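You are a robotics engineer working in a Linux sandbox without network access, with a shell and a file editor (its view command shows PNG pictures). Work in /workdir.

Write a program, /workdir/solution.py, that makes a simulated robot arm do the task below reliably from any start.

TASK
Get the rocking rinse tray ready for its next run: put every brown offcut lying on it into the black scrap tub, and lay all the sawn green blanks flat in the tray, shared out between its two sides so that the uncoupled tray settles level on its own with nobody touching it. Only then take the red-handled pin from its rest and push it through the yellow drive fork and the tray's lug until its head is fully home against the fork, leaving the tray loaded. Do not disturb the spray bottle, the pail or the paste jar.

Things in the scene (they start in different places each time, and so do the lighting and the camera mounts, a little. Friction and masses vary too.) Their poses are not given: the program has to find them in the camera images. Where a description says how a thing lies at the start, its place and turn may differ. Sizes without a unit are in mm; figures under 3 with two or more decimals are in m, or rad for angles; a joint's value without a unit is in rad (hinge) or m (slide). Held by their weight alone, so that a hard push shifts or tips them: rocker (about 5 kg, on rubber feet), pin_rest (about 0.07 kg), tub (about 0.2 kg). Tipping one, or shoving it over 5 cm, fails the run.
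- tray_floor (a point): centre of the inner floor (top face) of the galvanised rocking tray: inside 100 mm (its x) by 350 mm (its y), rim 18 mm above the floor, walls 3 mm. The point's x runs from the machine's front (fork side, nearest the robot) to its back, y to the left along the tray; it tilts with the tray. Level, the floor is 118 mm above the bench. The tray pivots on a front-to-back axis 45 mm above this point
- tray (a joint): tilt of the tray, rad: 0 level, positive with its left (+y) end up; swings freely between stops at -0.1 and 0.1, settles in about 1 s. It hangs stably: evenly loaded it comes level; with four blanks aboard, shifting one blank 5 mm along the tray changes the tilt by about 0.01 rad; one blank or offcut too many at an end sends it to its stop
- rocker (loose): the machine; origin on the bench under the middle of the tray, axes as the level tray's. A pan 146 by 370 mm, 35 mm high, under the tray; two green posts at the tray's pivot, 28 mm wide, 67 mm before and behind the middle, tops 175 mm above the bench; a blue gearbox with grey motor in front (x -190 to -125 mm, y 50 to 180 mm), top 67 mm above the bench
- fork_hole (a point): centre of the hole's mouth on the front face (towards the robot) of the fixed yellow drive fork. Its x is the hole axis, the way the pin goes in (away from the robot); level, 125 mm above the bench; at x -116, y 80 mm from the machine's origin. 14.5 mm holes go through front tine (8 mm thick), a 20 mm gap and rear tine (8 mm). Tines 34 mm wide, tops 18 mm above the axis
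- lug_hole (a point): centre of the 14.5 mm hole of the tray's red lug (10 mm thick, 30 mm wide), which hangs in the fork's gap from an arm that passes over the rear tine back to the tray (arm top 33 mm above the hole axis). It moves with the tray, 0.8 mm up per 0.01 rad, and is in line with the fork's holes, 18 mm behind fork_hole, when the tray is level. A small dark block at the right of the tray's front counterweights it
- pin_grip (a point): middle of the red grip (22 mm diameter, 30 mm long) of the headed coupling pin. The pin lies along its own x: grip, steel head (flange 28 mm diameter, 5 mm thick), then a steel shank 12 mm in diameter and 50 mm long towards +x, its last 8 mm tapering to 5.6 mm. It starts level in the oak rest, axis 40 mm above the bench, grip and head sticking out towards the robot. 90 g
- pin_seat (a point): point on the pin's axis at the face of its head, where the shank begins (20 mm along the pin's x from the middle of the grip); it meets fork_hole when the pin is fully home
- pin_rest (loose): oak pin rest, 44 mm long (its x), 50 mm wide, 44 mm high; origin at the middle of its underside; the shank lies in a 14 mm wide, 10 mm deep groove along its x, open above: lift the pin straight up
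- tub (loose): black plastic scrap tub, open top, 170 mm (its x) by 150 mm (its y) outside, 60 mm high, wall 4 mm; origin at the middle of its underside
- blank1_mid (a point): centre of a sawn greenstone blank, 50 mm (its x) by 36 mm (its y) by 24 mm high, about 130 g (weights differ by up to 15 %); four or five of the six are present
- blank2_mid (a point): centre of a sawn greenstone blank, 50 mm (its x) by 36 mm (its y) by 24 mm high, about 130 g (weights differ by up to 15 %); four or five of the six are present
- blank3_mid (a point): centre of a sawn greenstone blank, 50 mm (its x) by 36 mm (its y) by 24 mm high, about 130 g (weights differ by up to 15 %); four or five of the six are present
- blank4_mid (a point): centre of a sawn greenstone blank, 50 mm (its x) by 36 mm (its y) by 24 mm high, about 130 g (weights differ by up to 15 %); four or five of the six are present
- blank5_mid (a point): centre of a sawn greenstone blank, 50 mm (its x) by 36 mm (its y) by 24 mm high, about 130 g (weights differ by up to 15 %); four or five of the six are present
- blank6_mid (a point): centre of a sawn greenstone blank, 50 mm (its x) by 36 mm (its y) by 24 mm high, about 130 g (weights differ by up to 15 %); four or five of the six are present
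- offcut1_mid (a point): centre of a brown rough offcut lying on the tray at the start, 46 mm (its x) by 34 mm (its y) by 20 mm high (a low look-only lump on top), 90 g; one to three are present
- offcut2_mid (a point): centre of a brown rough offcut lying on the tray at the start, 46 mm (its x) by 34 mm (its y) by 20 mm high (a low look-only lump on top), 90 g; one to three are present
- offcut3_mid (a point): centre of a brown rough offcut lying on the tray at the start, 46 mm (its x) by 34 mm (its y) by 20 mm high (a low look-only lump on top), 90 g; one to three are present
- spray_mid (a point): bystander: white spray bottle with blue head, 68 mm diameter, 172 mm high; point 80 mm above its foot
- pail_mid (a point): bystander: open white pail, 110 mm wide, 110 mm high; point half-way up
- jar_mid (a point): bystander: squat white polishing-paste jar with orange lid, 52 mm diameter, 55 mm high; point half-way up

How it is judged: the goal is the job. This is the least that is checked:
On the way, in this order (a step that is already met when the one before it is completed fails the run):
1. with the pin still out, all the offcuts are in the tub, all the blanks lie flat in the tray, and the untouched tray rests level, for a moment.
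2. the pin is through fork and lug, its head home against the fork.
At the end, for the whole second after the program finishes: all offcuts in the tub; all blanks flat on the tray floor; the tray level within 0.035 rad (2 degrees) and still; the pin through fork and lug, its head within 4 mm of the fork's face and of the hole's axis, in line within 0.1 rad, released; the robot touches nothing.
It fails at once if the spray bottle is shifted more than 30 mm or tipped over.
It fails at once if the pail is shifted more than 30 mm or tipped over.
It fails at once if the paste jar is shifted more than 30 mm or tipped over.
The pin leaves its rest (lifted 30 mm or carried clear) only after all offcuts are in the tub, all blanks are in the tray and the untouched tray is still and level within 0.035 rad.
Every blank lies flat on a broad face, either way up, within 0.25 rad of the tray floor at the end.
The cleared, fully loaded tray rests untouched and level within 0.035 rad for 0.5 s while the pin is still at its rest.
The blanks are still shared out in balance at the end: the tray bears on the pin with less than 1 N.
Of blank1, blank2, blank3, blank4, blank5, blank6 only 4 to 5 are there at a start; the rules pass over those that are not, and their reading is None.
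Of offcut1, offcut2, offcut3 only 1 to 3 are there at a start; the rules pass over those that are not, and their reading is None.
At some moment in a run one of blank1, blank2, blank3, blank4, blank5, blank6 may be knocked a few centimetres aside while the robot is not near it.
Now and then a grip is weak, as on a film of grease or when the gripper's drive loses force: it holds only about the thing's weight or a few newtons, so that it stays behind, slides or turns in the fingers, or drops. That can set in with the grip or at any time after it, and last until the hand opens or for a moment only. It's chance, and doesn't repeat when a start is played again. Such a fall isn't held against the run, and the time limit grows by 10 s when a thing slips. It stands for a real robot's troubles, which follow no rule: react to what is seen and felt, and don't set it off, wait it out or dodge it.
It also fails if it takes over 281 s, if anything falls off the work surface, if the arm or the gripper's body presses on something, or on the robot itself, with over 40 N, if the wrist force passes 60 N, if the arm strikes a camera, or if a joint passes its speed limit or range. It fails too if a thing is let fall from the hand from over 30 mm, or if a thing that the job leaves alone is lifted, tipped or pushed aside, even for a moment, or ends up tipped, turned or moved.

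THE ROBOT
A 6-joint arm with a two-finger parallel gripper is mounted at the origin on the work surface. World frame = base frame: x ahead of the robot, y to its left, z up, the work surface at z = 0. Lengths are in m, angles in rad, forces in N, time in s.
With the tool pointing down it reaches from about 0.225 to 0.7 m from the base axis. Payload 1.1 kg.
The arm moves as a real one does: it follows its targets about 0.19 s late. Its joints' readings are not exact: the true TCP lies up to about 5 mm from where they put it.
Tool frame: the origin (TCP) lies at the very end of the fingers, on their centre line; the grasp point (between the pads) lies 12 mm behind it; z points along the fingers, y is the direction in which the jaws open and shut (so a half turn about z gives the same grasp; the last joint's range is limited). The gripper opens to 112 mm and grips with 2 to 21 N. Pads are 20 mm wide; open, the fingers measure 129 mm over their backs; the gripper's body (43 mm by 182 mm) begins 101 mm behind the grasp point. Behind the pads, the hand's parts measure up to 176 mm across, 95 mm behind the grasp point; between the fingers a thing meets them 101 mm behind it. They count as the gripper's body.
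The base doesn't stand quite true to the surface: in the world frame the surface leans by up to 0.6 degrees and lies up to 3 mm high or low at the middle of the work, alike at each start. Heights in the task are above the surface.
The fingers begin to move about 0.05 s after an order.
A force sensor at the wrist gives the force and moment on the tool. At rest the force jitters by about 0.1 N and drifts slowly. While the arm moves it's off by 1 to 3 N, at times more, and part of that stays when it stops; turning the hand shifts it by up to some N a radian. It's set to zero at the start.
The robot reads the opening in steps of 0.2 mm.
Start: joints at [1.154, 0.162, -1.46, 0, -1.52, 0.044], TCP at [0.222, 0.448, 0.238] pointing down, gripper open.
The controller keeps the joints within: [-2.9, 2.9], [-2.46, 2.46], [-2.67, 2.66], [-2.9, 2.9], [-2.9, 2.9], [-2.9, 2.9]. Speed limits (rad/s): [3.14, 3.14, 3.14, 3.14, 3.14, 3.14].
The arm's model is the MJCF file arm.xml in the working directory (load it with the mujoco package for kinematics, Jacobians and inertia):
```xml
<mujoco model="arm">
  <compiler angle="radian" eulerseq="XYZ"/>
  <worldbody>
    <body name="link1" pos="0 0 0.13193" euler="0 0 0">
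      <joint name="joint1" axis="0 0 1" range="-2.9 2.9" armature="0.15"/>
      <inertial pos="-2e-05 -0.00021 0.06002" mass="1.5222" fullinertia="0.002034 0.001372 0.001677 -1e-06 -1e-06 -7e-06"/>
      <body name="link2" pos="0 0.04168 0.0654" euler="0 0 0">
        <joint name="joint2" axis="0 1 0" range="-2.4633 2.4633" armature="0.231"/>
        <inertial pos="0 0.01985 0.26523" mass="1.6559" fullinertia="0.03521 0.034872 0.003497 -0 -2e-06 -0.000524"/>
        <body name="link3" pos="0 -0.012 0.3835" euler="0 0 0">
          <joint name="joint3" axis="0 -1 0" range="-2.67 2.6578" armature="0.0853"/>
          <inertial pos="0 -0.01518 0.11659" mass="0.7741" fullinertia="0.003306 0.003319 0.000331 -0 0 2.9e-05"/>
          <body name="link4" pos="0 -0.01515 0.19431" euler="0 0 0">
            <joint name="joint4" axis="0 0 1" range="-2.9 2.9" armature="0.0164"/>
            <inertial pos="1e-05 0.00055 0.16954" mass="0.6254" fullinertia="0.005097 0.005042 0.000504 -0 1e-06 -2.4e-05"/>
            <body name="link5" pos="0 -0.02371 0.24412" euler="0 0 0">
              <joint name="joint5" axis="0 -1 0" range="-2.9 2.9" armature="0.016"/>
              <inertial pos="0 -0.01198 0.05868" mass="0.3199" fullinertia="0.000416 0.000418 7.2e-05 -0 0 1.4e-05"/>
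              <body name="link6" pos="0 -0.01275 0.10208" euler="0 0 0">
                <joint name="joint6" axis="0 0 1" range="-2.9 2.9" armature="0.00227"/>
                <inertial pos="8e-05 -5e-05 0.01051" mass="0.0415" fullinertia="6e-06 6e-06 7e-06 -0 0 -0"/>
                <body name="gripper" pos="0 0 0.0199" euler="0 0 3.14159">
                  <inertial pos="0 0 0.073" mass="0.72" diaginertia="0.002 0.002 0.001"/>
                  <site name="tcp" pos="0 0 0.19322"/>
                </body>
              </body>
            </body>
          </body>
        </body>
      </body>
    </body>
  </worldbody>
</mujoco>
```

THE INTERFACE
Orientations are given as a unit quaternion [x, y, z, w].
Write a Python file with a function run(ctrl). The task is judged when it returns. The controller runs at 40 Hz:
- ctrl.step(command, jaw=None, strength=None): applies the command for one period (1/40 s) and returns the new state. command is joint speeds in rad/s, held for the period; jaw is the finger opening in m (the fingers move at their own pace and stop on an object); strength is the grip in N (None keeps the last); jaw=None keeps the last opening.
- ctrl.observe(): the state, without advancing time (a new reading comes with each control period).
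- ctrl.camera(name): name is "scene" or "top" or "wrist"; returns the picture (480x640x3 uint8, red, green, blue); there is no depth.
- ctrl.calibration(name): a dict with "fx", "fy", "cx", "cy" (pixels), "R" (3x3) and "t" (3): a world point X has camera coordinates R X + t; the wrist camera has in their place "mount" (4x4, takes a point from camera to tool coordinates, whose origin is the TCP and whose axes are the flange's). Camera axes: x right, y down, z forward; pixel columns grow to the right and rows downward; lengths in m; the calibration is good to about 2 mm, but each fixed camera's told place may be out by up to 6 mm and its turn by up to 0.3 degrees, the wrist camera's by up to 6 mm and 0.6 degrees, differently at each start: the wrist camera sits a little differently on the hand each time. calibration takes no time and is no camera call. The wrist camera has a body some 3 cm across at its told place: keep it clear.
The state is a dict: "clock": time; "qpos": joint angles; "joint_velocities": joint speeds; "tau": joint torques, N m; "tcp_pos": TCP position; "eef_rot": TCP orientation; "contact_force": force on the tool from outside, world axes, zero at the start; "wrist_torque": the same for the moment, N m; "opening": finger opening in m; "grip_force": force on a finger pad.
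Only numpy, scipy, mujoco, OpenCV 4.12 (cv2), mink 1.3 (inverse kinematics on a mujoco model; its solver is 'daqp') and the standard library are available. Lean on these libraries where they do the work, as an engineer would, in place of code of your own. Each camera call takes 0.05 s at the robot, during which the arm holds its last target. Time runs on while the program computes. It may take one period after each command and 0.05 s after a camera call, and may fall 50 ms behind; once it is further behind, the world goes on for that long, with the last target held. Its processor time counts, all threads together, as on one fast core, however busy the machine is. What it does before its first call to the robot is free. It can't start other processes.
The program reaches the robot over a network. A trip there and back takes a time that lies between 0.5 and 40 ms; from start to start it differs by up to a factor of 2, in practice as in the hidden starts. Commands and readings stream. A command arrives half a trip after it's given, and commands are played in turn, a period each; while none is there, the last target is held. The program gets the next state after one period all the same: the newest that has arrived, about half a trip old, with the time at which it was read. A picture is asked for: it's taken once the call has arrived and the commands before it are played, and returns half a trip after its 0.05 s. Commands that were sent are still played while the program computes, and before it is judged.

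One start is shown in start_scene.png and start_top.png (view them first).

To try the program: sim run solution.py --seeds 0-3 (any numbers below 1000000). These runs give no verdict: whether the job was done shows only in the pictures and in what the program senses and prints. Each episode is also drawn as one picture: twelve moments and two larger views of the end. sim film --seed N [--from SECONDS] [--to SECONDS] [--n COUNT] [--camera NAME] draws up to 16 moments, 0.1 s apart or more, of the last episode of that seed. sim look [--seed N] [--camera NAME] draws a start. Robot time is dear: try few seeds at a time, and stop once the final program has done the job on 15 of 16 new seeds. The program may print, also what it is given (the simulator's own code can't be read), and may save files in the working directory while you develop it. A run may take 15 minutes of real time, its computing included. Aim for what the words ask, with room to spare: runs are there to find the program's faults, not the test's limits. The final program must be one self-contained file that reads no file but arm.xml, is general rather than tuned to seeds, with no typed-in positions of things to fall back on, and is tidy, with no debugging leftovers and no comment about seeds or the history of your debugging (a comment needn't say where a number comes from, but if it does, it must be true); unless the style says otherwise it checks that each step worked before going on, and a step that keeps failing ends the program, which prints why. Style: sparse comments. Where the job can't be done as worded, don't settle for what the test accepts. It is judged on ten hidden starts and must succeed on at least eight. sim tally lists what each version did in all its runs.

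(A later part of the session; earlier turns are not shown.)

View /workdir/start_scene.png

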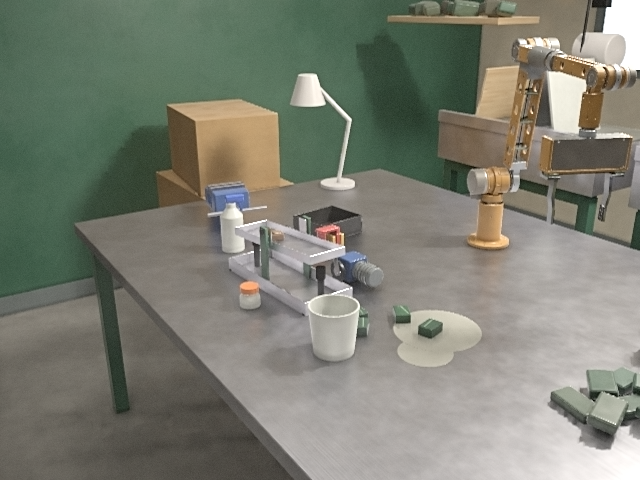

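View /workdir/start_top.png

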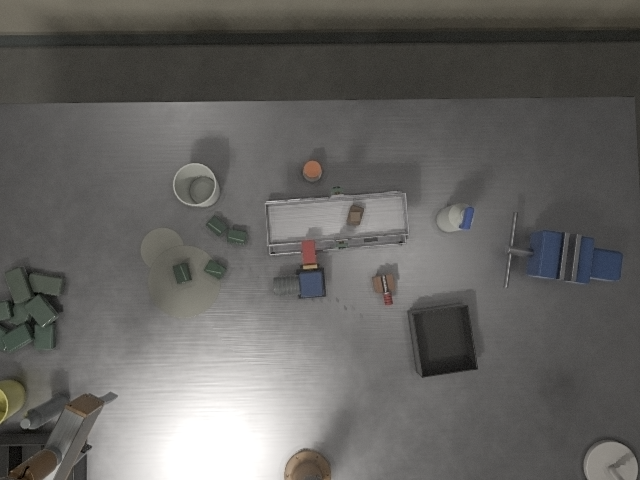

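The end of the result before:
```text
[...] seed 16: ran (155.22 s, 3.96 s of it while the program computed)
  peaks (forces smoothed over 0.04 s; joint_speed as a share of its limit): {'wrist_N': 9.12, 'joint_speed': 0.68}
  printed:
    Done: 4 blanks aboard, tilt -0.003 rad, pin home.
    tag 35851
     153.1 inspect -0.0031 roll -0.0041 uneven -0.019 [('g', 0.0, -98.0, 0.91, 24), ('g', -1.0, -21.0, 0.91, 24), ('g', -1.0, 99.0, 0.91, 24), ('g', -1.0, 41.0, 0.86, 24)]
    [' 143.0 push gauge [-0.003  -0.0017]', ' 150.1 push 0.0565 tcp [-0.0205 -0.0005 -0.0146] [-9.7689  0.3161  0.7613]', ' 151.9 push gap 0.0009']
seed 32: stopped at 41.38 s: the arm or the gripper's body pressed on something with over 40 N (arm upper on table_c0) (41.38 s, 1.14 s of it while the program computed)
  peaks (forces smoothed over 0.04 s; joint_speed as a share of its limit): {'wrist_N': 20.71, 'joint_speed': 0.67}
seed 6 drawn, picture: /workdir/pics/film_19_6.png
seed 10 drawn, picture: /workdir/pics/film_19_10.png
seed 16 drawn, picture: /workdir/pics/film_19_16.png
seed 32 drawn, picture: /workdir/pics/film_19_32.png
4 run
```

```bash
cd /workdir; ls -lt d | head; for t in 06335 56539 51425; do echo $t; grep -v '  tilt' d/$t.log | grep -vE 'fit (green|brown) 1' | cut -c1-150; done
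```

View /workdir/pics/film_19_32.png

View /workdir/pics/film_19_6.png

```text
total 447540
-rw-r--r-- 1 agent agent 30055632 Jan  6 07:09 35851.pk
-rw-r--r-- 1 agent agent     4993 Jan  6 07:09 35851.log
-rw-r--r-- 1 agent agent 26168721 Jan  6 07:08 35491.pk
-rw-r--r-- 1 agent agent     4559 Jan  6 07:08 35491.log
-rw-r--r-- 1 agent agent 24319563 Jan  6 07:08 06335.pk
-rw-r--r-- 1 agent agent     4329 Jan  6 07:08 06335.log
-rw-r--r-- 1 agent agent 44665238 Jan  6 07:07 51425.pk
-rw-r--r-- 1 agent agent     7783 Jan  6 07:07 51425.log
-rw-r--r-- 1 agent agent 22216351 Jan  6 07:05 56539.pk
06335
   0.0 count 5 M [ 0.6532 -0.0601  0.    ]
   9.7 calib [ 0.6522 -0.0533 -0.001 ] [-0.     -0.0019 -0.0292] cam [ 0.0001 -0.0026  0.0027] [ 0.004   0.002  -0.0009] 0.0022 114.25
   9.7 topshift [-0.0021  0.0056] tub [ 0.468  -0.428  -0.0014]
  10.8 inspect -0.0044 roll -0.0 uneven 0.0 [('b', 1.0, 1.0, 0.85, 20)]
  12.9   fit brown 2 [ 0.6543 -0.0527  0.1265] d [-0.2955 -0.1469 -0.6168] [0.     0.     0.0069] 0.8065 pic 7
  14.9 pick (0.046, 0.064, 0.007) [ 0.6543 -0.0527  0.1485 -0.1155 -0.0044 -0.0011  0.    ] 0.0459
  19.5 put True [-0.1732 -0.3799  0.018 ]
  21.8 inspect -0.0045 roll -0.0 uneven 0.0 []
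  22.5 inspect 0.0007 roll -0.0045 uneven 0.0 []
  27.5   fit green 2 [0.5054 0.1861 0.0078] d [-0.5241 -0.1395 -1.6747] [-0.      0.     -0.0083] 0.6237 pic 13
  29.6 pick (0.05, 0.068, 0.0067) [ 0.5054  0.1861  0.0278 -0.1421  0.      0.      0.    ] 0.0499
  34.0 put True [ 0.     -0.139   0.1159]
  37.5 inspect 0.1023 roll -0.0022 uneven 0.0 [('g', -0.0, -143.0, 0.93, 24)]
  42.8   fit green 2 [0.5104 0.2906 0.0073] d [-1.2116 -0.3944 -2.5325] [-0.      0.     -0.0011] 0.871 pic 20
  44.8 pick (0.05, 0.068, 0.007) [ 0.5104  0.2906  0.0273 -0.6298  0.      0.      0.    ] 0.0499
  49.9 put True [-0.      0.1328  0.1334]
  53.4 inspect 0.0445 roll -0.0022 uneven -0.0078 [('g', -0.0, 132.0, 0.93, 24), ('g', -0.0, -143.0, 0.93, 24)]
  57.5   fit green 2 [0.5682 0.4229 0.0105] d [ 0.5582 -0.2764  0.9256] [ 0.     -0.     -0.0131] 0.8065 pic 26
  60.1 MISHAP a block did not come up with the fingers
  60.1 pick None [0.5682 0.4229 0.0305 1.7394 0.     0.     0.    ] 0.068
  62.8 inspect 0.0445 roll -0.0022 uneven -0.0078 [('g', -0.0, 132.0, 0.93, 24), ('g', -0.0, -143.0, 0.93, 24)]
  64.3 MISHAP no block where the top camera showed one
  65.5 inspect 0.0451 roll -0.0022 uneven -0.0081 [('g', -0.0, 132.0, 0.93, 24), ('g', -0.0, -143.0, 0.93, 24)]
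  67.0 MISHAP no block where the top camera showed one
  68.2 inspect 0.0443 roll -0.0022 uneven -0.0077 [('g', -0.0, 132.0, 0.93, 24), ('g', -0.0, -143.0, 0.93, 24)]
  72.4   fit green 2 [0.5645 0.4207 0.0106] d [ 0.6167 -0.2843  0.9415] [ 0.     -0.     -0.0074] 0.7957 pic 36
  74.4 pick (0.05, 0.068, 0.007) [0.5645 0.4207 0.0306 1.7588 0.     0.     0.    ] 0.0499
  80.6 put True [ 0.     -0.0838  0.1214]
  84.0 inspect 0.1024 roll -0.001 uneven -0.0077 [('g', -0.0, 132.0, 0.93, 24), ('g', -0.0, -143.0, 0.93, 24), ('g', 0.0, -85.0, 0.93, 24)]
  86.5 MISHAP no block where the top camera showed one
  88.4 inspect 0.1016 roll -0.0005 uneven -0.0077 [('g', -0.0, 132.0, 0.93, 24), ('g', -0.0, -143.0, 0.93, 24), ('g', 0.0, -85.0, 0.93, 24)]
  90.3 MISHAP no room to grasp a block
  90.3 pick None [0.5457 0.2075 0.215  0.5236 0.     0.     0.    ] 0.06
  91.8 inspect 0.1008 roll -0.0003 uneven -0.0077 [('g', -0.0, 132.0, 0.93, 24), ('g', -0.0, -143.0, 0.93, 24), ('g', 0.0, -85.0, 0.93, 24)]
  94.2 MISHAP no block where the top camera showed one
  96.0 inspect 0.101 roll -0.0001 uneven -0.0077 [('g', -0.0, 132.0, 0.93, 24), ('g', -0.0, -143.0, 0.93, 24), ('g', 0.0, -85.0, 0.93, 24)]
  98.0 MISHAP no room to grasp a block
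  98.0 pick None [0.5457 0.2075 0.215  0.5236 0.     0.     0.    ] 0.06
  99.5 inspect 0.1009 roll 0.0001 uneven -0.0077 [('g', -0.0, 132.0, 0.93, 24), ('g', -0.0, -143.0, 0.93, 24), ('g', 0.0, -85.0, 0.93, 24)]
 101.4 MISHAP no room to grasp a block
 101.4 pick None [0.5457 0.2075 0.215  0.5236 0.     0.     0.    ] 0.06
 102.9 inspect 0.1 roll 0.0001 uneven -0.0077 [('g', -0.0, 132.0, 0.93, 24), ('g', -0.0, -143.0, 0.93, 24), ('g', 0.0, -85.0, 0.93, 24)]
56539
   0.0 count 5 M [ 0.6659 -0.0472  0.    ]
   9.8 calib [ 0.6617 -0.0375  0.    ] [ 0.     -0.001   0.0319] cam [-0.     -0.0023  0.0013] [ 0.0018  0.0074 -0.0018] -0.0006 114.5
   9.8 topshift [-0.0041  0.01  ] tub [ 0.364  -0.384  -0.0003]
  10.9 inspect -0.1057 roll 0.0 uneven 0.0 [('b', -11.0, 64.0, 0.85, 20)]
  13.1   fit brown 2 [0.649  0.023  0.1207] d [ 0.2226 -0.3916 -0.6051] [0.     0.     0.0011] 0.875 pic 7
  15.1 pick (0.046, 0.064, 0.007) [ 0.649   0.0226  0.1427 -0.0155 -0.1056 -0.0036  0.    ] 0.0459
  17.1 FAULT end
  17.8 MISHAP a block slipped in the fingers
  18.6 put False [-0.3086 -0.3368  0.018 ]
  20.9 inspect -0.0038 roll 0.0 uneven 0.0 []
  28.7   fit brown 2 [ 0.3997 -0.4524  0.0173] d [-1.9774 -3.1803  0.5721] [-0.      0.     -0.0257] 0.5513 pic 12
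  29.2   halt [ 0.0411  1.681  11.149 ]
  29.4 MISHAP the fingers met something on the way down
  29.4 pick None [ 0.4027 -0.4496  0.062   0.0075  0.      0.      0.    ] 0.0381
  31.8 inspect -0.0033 roll 0.0 uneven 0.0 []
  39.4 inspect -0.0005 roll -0.0033 uneven 0.0 []
  45.4   fit green 2 [0.4688 0.3286 0.01  ] d [-0.4556  0.012  -0.5203] [-0.      0.     -0.0083] 0.7097 pic 20
  47.4 pick (0.05, 0.068, 0.007) [ 0.4688  0.3286  0.03   -0.2509  0.      0.      0.    ] 0.0499
  52.4 put True [-0.     -0.139   0.1159]
  55.8 inspect 0.1003 roll -0.003 uneven 0.0 [('g', -0.0, -144.0, 0.93, 24)]
  58.2 MISHAP no block where the top camera showed one
  60.0 inspect 0.1003 roll -0.0029 uneven 0.0 [('g', -0.0, -144.0, 0.93, 24)]
  62.6 MISHAP no block where the top camera showed one
  64.8 inspect 0.1001 roll -0.0028 uneven 0.0 [('g', -0.0, -144.0, 0.93, 24)]
  67.2 MISHAP no block where the top camera showed one
  69.1 inspect 0.1002 roll -0.0028 uneven 0.0 [('g', -0.0, -144.0, 0.93, 24)]
  71.5 MISHAP no block where the top camera showed one
  73.5 inspect 0.0999 roll -0.0028 uneven 0.0 [('g', -0.0, -144.0, 0.93, 24)]
  77.3   fit green 2 [0.5407 0.3525 0.0099] d [ 1.0144 -0.6089 -0.826 ] [ 0.     -0.     -0.0192] 0.7216 pic 38
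  79.4 pick (0.036, 0.054, 0.007) [0.5407 0.3525 0.0299 0.7592 0.     0.     0.    ] 0.0359
  83.4 put True [0.     0.1328 0.1335]
  86.0 inspect -0.0483 roll -0.0028 uneven 0.0339 [('g', -0.0, -144.0, 0.93, 24), ('g', -0.0, 131.0, 0.9, 24)]
  88.0 MISHAP no block where the top camera showed one
  90.1 inspect -0.0467 roll -0.0028 uneven 0.0333 [('g', -0.0, -144.0, 0.93, 24), ('g', -0.0, 131.0, 0.9, 24)]
  93.1 MISHAP no block where the top camera showed one
  95.7 inspect -0.0484 roll -0.0028 uneven 0.034 [('g', -0.0, -144.0, 0.93, 24), ('g', -0.0, 131.0, 0.9, 24)]
  99.6   fit green 2 [0.5649 0.3979 0.0082] d [-0.1094 -0.3189 -2.3886] [-0.      0.     -0.0019] 0.8925 pic 50
 101.6 pick (0.05, 0.068, 0.007) [0.5649 0.3979 0.0282 0.9239 0.     0.     0.    ] 0.0499
 104.5 FAULT end
51425
   0.0 count 5 M [0.7087 0.0029 0.    ]
   9.7 calib [ 0.707   0.0086 -0.0016] [-0.0001 -0.0023 -0.0589] cam [-0.0036 -0.002  -0.0034] [-0.0003 -0.0006 -0.0068] -0.0003 103.25
   9.7 topshift [-0.0043  0.0028] tub [ 0.54   -0.412  -0.0019]
  10.8 inspect 0.0128 roll -0.0001 uneven 0.0 [('b', -2.0, -92.0, 0.93, 20), ('b', -3.0, 7.0, 0.82, 20), ('b', 0.0, 70.0, 0.85, 20)]
  13.2   fit brown 2 [ 0.7011 -0.0846  0.126 ] d [ 0.7453 -0.2891 -0.6075] [ 0.     -0.     -0.0059] 0.7113 pic 7
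  15.2 pick (0.034, 0.052, 0.007) [ 0.7011 -0.0845  0.148  -0.1289  0.0126 -0.0035  0.    ] 0.0339
  17.1 FAULT end
  17.4 MISHAP a block slipped in the fingers
  19.9 put False [-0.1419 -0.4297  0.018 ]
  22.4 inspect -0.1021 roll -0.0001 uneven 0.0 [('b', -2.0, 5.0, 0.59, 20), ('b', 0.0, 69.0, 0.81, 20)]
  25.6   fit brown 2 [0.7042 0.0123 0.1246] d [ 1.0399 -0.7042 -3.1884] [-0.     0.    -0.001] 0.7949 pic 11
  27.6 pick (0.046, 0.055, 0.007) [ 0.7042  0.012   0.1466  1.3554 -0.1021  0.0039  0.    ] 0.0459
  32.2 put True [-0.1419 -0.4297  0.018 ]
  34.6 inspect -0.104 roll -0.0001 uneven 0.0 [('b', 0.0, 69.0, 0.81, 20)]
  37.0   fit brown 2 [0.7117 0.077  0.1204] d [ 0.9663  1.8538 -0.6066] [ 0.     -0.     -0.0175] 0.65 pic 15
  39.7 MISHAP a block did not come up with the fingers
  39.7 pick None [ 0.7117  0.0767  0.1424  0.3441 -0.104   0.0039  0.    ] 0.0519
  41.0 inspect -0.1029 roll -0.0001 uneven 0.0 [('b', 0.0, 70.0, 0.78, 20)]
  43.4   fit brown 2 [0.7114 0.0775 0.1166] d [ 0.7932  1.887  -4.1799] [-0.      0.     -0.0005] 0.8375 pic 18
  45.5 pick (0.034, 0.052, 0.007) [ 0.7114  0.0772  0.1387  0.3538 -0.103   0.0038  0.    ] 0.0339
  48.3 MISHAP a block slipped in the fingers
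  49.0 put False [-0.1913 -0.437   0.0181]
  51.4 inspect -0.1018 roll -0.0001 uneven 0.0 [('b', 2.0, 65.0, 0.85, 20)]
  54.2   fit brown 2 [0.7125 0.069  0.1219] d [ 0.0585 -0.45   -0.1326] [-0.      0.     -0.0021] 0.5325 pic 22
  56.2 pick (0.046, 0.064, 0.007) [ 0.7125  0.0687  0.1439 -1.0969 -0.1018  0.0037  0.    ] 0.0459
  61.1 put True [-0.1913 -0.437   0.0181]
  63.6 inspect -0.0018 roll -0.0001 uneven 0.0 []
  71.5 inspect -0.0009 roll -0.0018 uneven 0.0 []
  75.2   fit green 2 [0.4288 0.2232 0.0066] d [ 0.0433 -0.3474 -2.5791] [-0.     0.    -0.003] 0.8387 pic 30
  77.3 pick (0.05, 0.068, 0.007) [ 0.4288  0.2232  0.0266 -0.6785  0.      0.      0.    ] 0.0499
  81.9 put True [ 0.     -0.139   0.1159]
  85.3 inspect 0.1002 roll -0.0017 uneven 0.0 [('g', -0.0, -144.0, 0.93, 24)]
  89.1   fit green 2 [0.4548 0.3059 0.0082] d [-1.3064 -0.0709 -1.0894] [-0.     0.    -0.011] 0.8495 pic 36
  91.2 pick (0.05, 0.068, 0.007) [0.4548 0.3059 0.0282 1.2851 0.     0.     0.    ] 0.0499
  95.2 put True [-0.      0.1328  0.1336]
  98.7 inspect 0.0371 roll -0.0017 uneven -0.002 [('g', 0.0, 130.0, 0.93, 24), ('g', -0.0, -144.0, 0.93, 24)]
 103.0   fit green 2 [0.4246 0.404  0.0069] d [-0.6588 -0.346  -2.0765] [-0.  0. -0.] 0.9032 pic 43
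 105.1 pick (0.05, 0.068, 0.007) [0.4246 0.404  0.0269 1.1085 0.     0.     0.    ] 0.0499
 108.0 FAULT end
 108.7 MISHAP a block slipped in the fingers
 109.4 put False [-0.     -0.0848  0.1213]
 112.8 inspect 0.0994 roll -0.0019 uneven -0.002 [('g', 28.0, -89.0, 0.93, 36), ('g', 0.0, 130.0, 0.93, 24), ('g', -0.0, -144.0, 0.93, 24)]
 114.9   fit green 2 [ 0.7293 -0.0784  0.1271] d [ 0.0819  0.0007 -0.1958] [-0.     -0.      0.0017] 0.9326 pic 48
 116.9 pick (0.05, 0.068, 0.0024) [ 0.7373 -0.0784  0.1501 -0.0173  0.0971 -0.0085  0.    ] 0.0499
 122.6 put True [-0.3458 -0.0287  0.02  ]
 124.3 inspect 0.0399 roll -0.0019 uneven -0.0032 [('g', 0.0, 130.0, 0.93, 24), ('g', -0.0, -144.0, 0.93, 24)]
 126.4 MISHAP no block where the top camera showed one
 128.0 inspect 0.0398 roll -0.0019 uneven -0.0032 [('g', 0.0, 130.0, 0.93, 24), ('g', -0.0, -144.0, 0.93, 24)]
 131.7   fit green 2 [0.5468 0.2822 0.0082] d [-0.7598 -0.162  -1.2446] [-0.      0.     -0.0073] 0.8817 pic 57
 133.8 pick (0.05, 0.068, 0.007) [0.5468 0.2822 0.0282 1.2723 0.     0.     0.    ] 0.0499
 139.6 put True [-0.     -0.0843  0.1214]
 143.0 inspect 0.1003 roll -0.0019 uneven -0.0032 [('g', 0.0, 130.0, 0.93, 24), ('g', -0.0, -144.0, 0.93, 24), ('g', -0.0, -88.0, 0.9, 24)]
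 150.1   fit green 2 [0.3621 0.0026 0.0151] d [-0.0781 -0.0159 -0.5216] [-0.     -0.      0.0041] 0.8718 pic 64
 152.1 pick (0.05, 0.068, 0.007) [ 0.3607  0.0026  0.0314 -0.0182  0.014   0.7707  0.    ] 0.0499
 156.9 put True [-0.      0.0816  0.1341]
 160.5 inspect 0.0204 roll -0.0019 uneven 0.013 [('g', -1.0, 79.0, 0.95, 24), ('g', 0.0, 130.0, 0.93, 24), ('g', -0.0, -144.0, 0.93, 24), ('g', -0.0, 
 165.1 MISHAP no block where the top camera showed one
 168.0 inspect 0.0224 roll -0.0019 uneven 0.0121 [('g', -1.0, 79.0, 0.95, 24), ('g', 0.0, 130.0, 0.93, 24), ('g', -0.0, -144.0, 0.93, 24), ('g', -0.0,
 172.3 MISHAP no block where the top camera showed one
 175.3 inspect 0.0227 roll -0.0019 uneven 0.0119 [('g', -1.0, 79.0, 0.95, 24), ('g', 0.0, 130.0, 0.93, 24), ('g', -0.0, -144.0, 0.93, 24), ('g', -0.0,
 182.2   fit green 2 [0.5724 0.4225 0.007 ] d [-0.6186 -0.2796 -2.1568] [-0.      0.     -0.0133] 0.8817 pic 80
 184.2 pick (0.05, 0.068, 0.007) [0.5724 0.4225 0.027  0.5686 0.     0.     0.    ] 0.0499
 188.7 put True [-0.      0.0115  0.13  ]
 192.0 inspect 0.0042 roll -0.0019 uneven 0.0114 [('g', -1.0, 79.0, 0.95, 24), ('g', 0.0, 130.0, 0.93, 24), ('g', -0.0, -144.0, 0.93, 24), ('g', 0.0, 
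 196.4   fit red 2 [ 0.3846 -0.255   0.0388] d [ 0.0364 -0.9636  0.9026] [-0.     -0.      0.0132] 0.5268 pic 87
 198.8   ends [-13.2  14.6]
 199.8   ends [-13.2  14.6]
 201.4 FAULT end
 202.8   ends [-8.6 24. ]
 202.8 MISHAP the pin slipped in the fingers
 203.0   ends [-8.6 24. ]
 214.8   fit red 2 [0.3296 0.138  0.0124] d [-1.9625 -0.1053  2.0249] [-0.     -0.      0.0099] 0.7143 pic 96
 216.9   ends [-15.4  14.4]
 217.9   ends [-15.4  14.4]
 220.8   ends [-15.6  14. ]
 224.3   halt [-0.6485 -0.5324  1.1016]
 224.3 push gauge [0.003  0.0099]
 231.1 push 0.0574 tcp [-0.0195 -0.0004 -0.0055] [-8.6225 -1.1181  0.4219]
 231.2   halt [-8.6956 -1.223   0.4331]
 232.9   fit red 1 [0.6346 0.0922 0.1543] d [ 0.1631 -2.2217 -0.    ] [-0. -0.  0.] 0.4681 pic 100
 232.9 push gap 0.0004
 234.0 inspect -0.0033 roll -0.0019 uneven 0.0154 [('g', -1.0, 79.0, 0.95, 24), ('g', 0.0, 130.0, 0.93, 24), ('g', -0.0, -144.0, 0.93, 24), ('g', 0.0,
```

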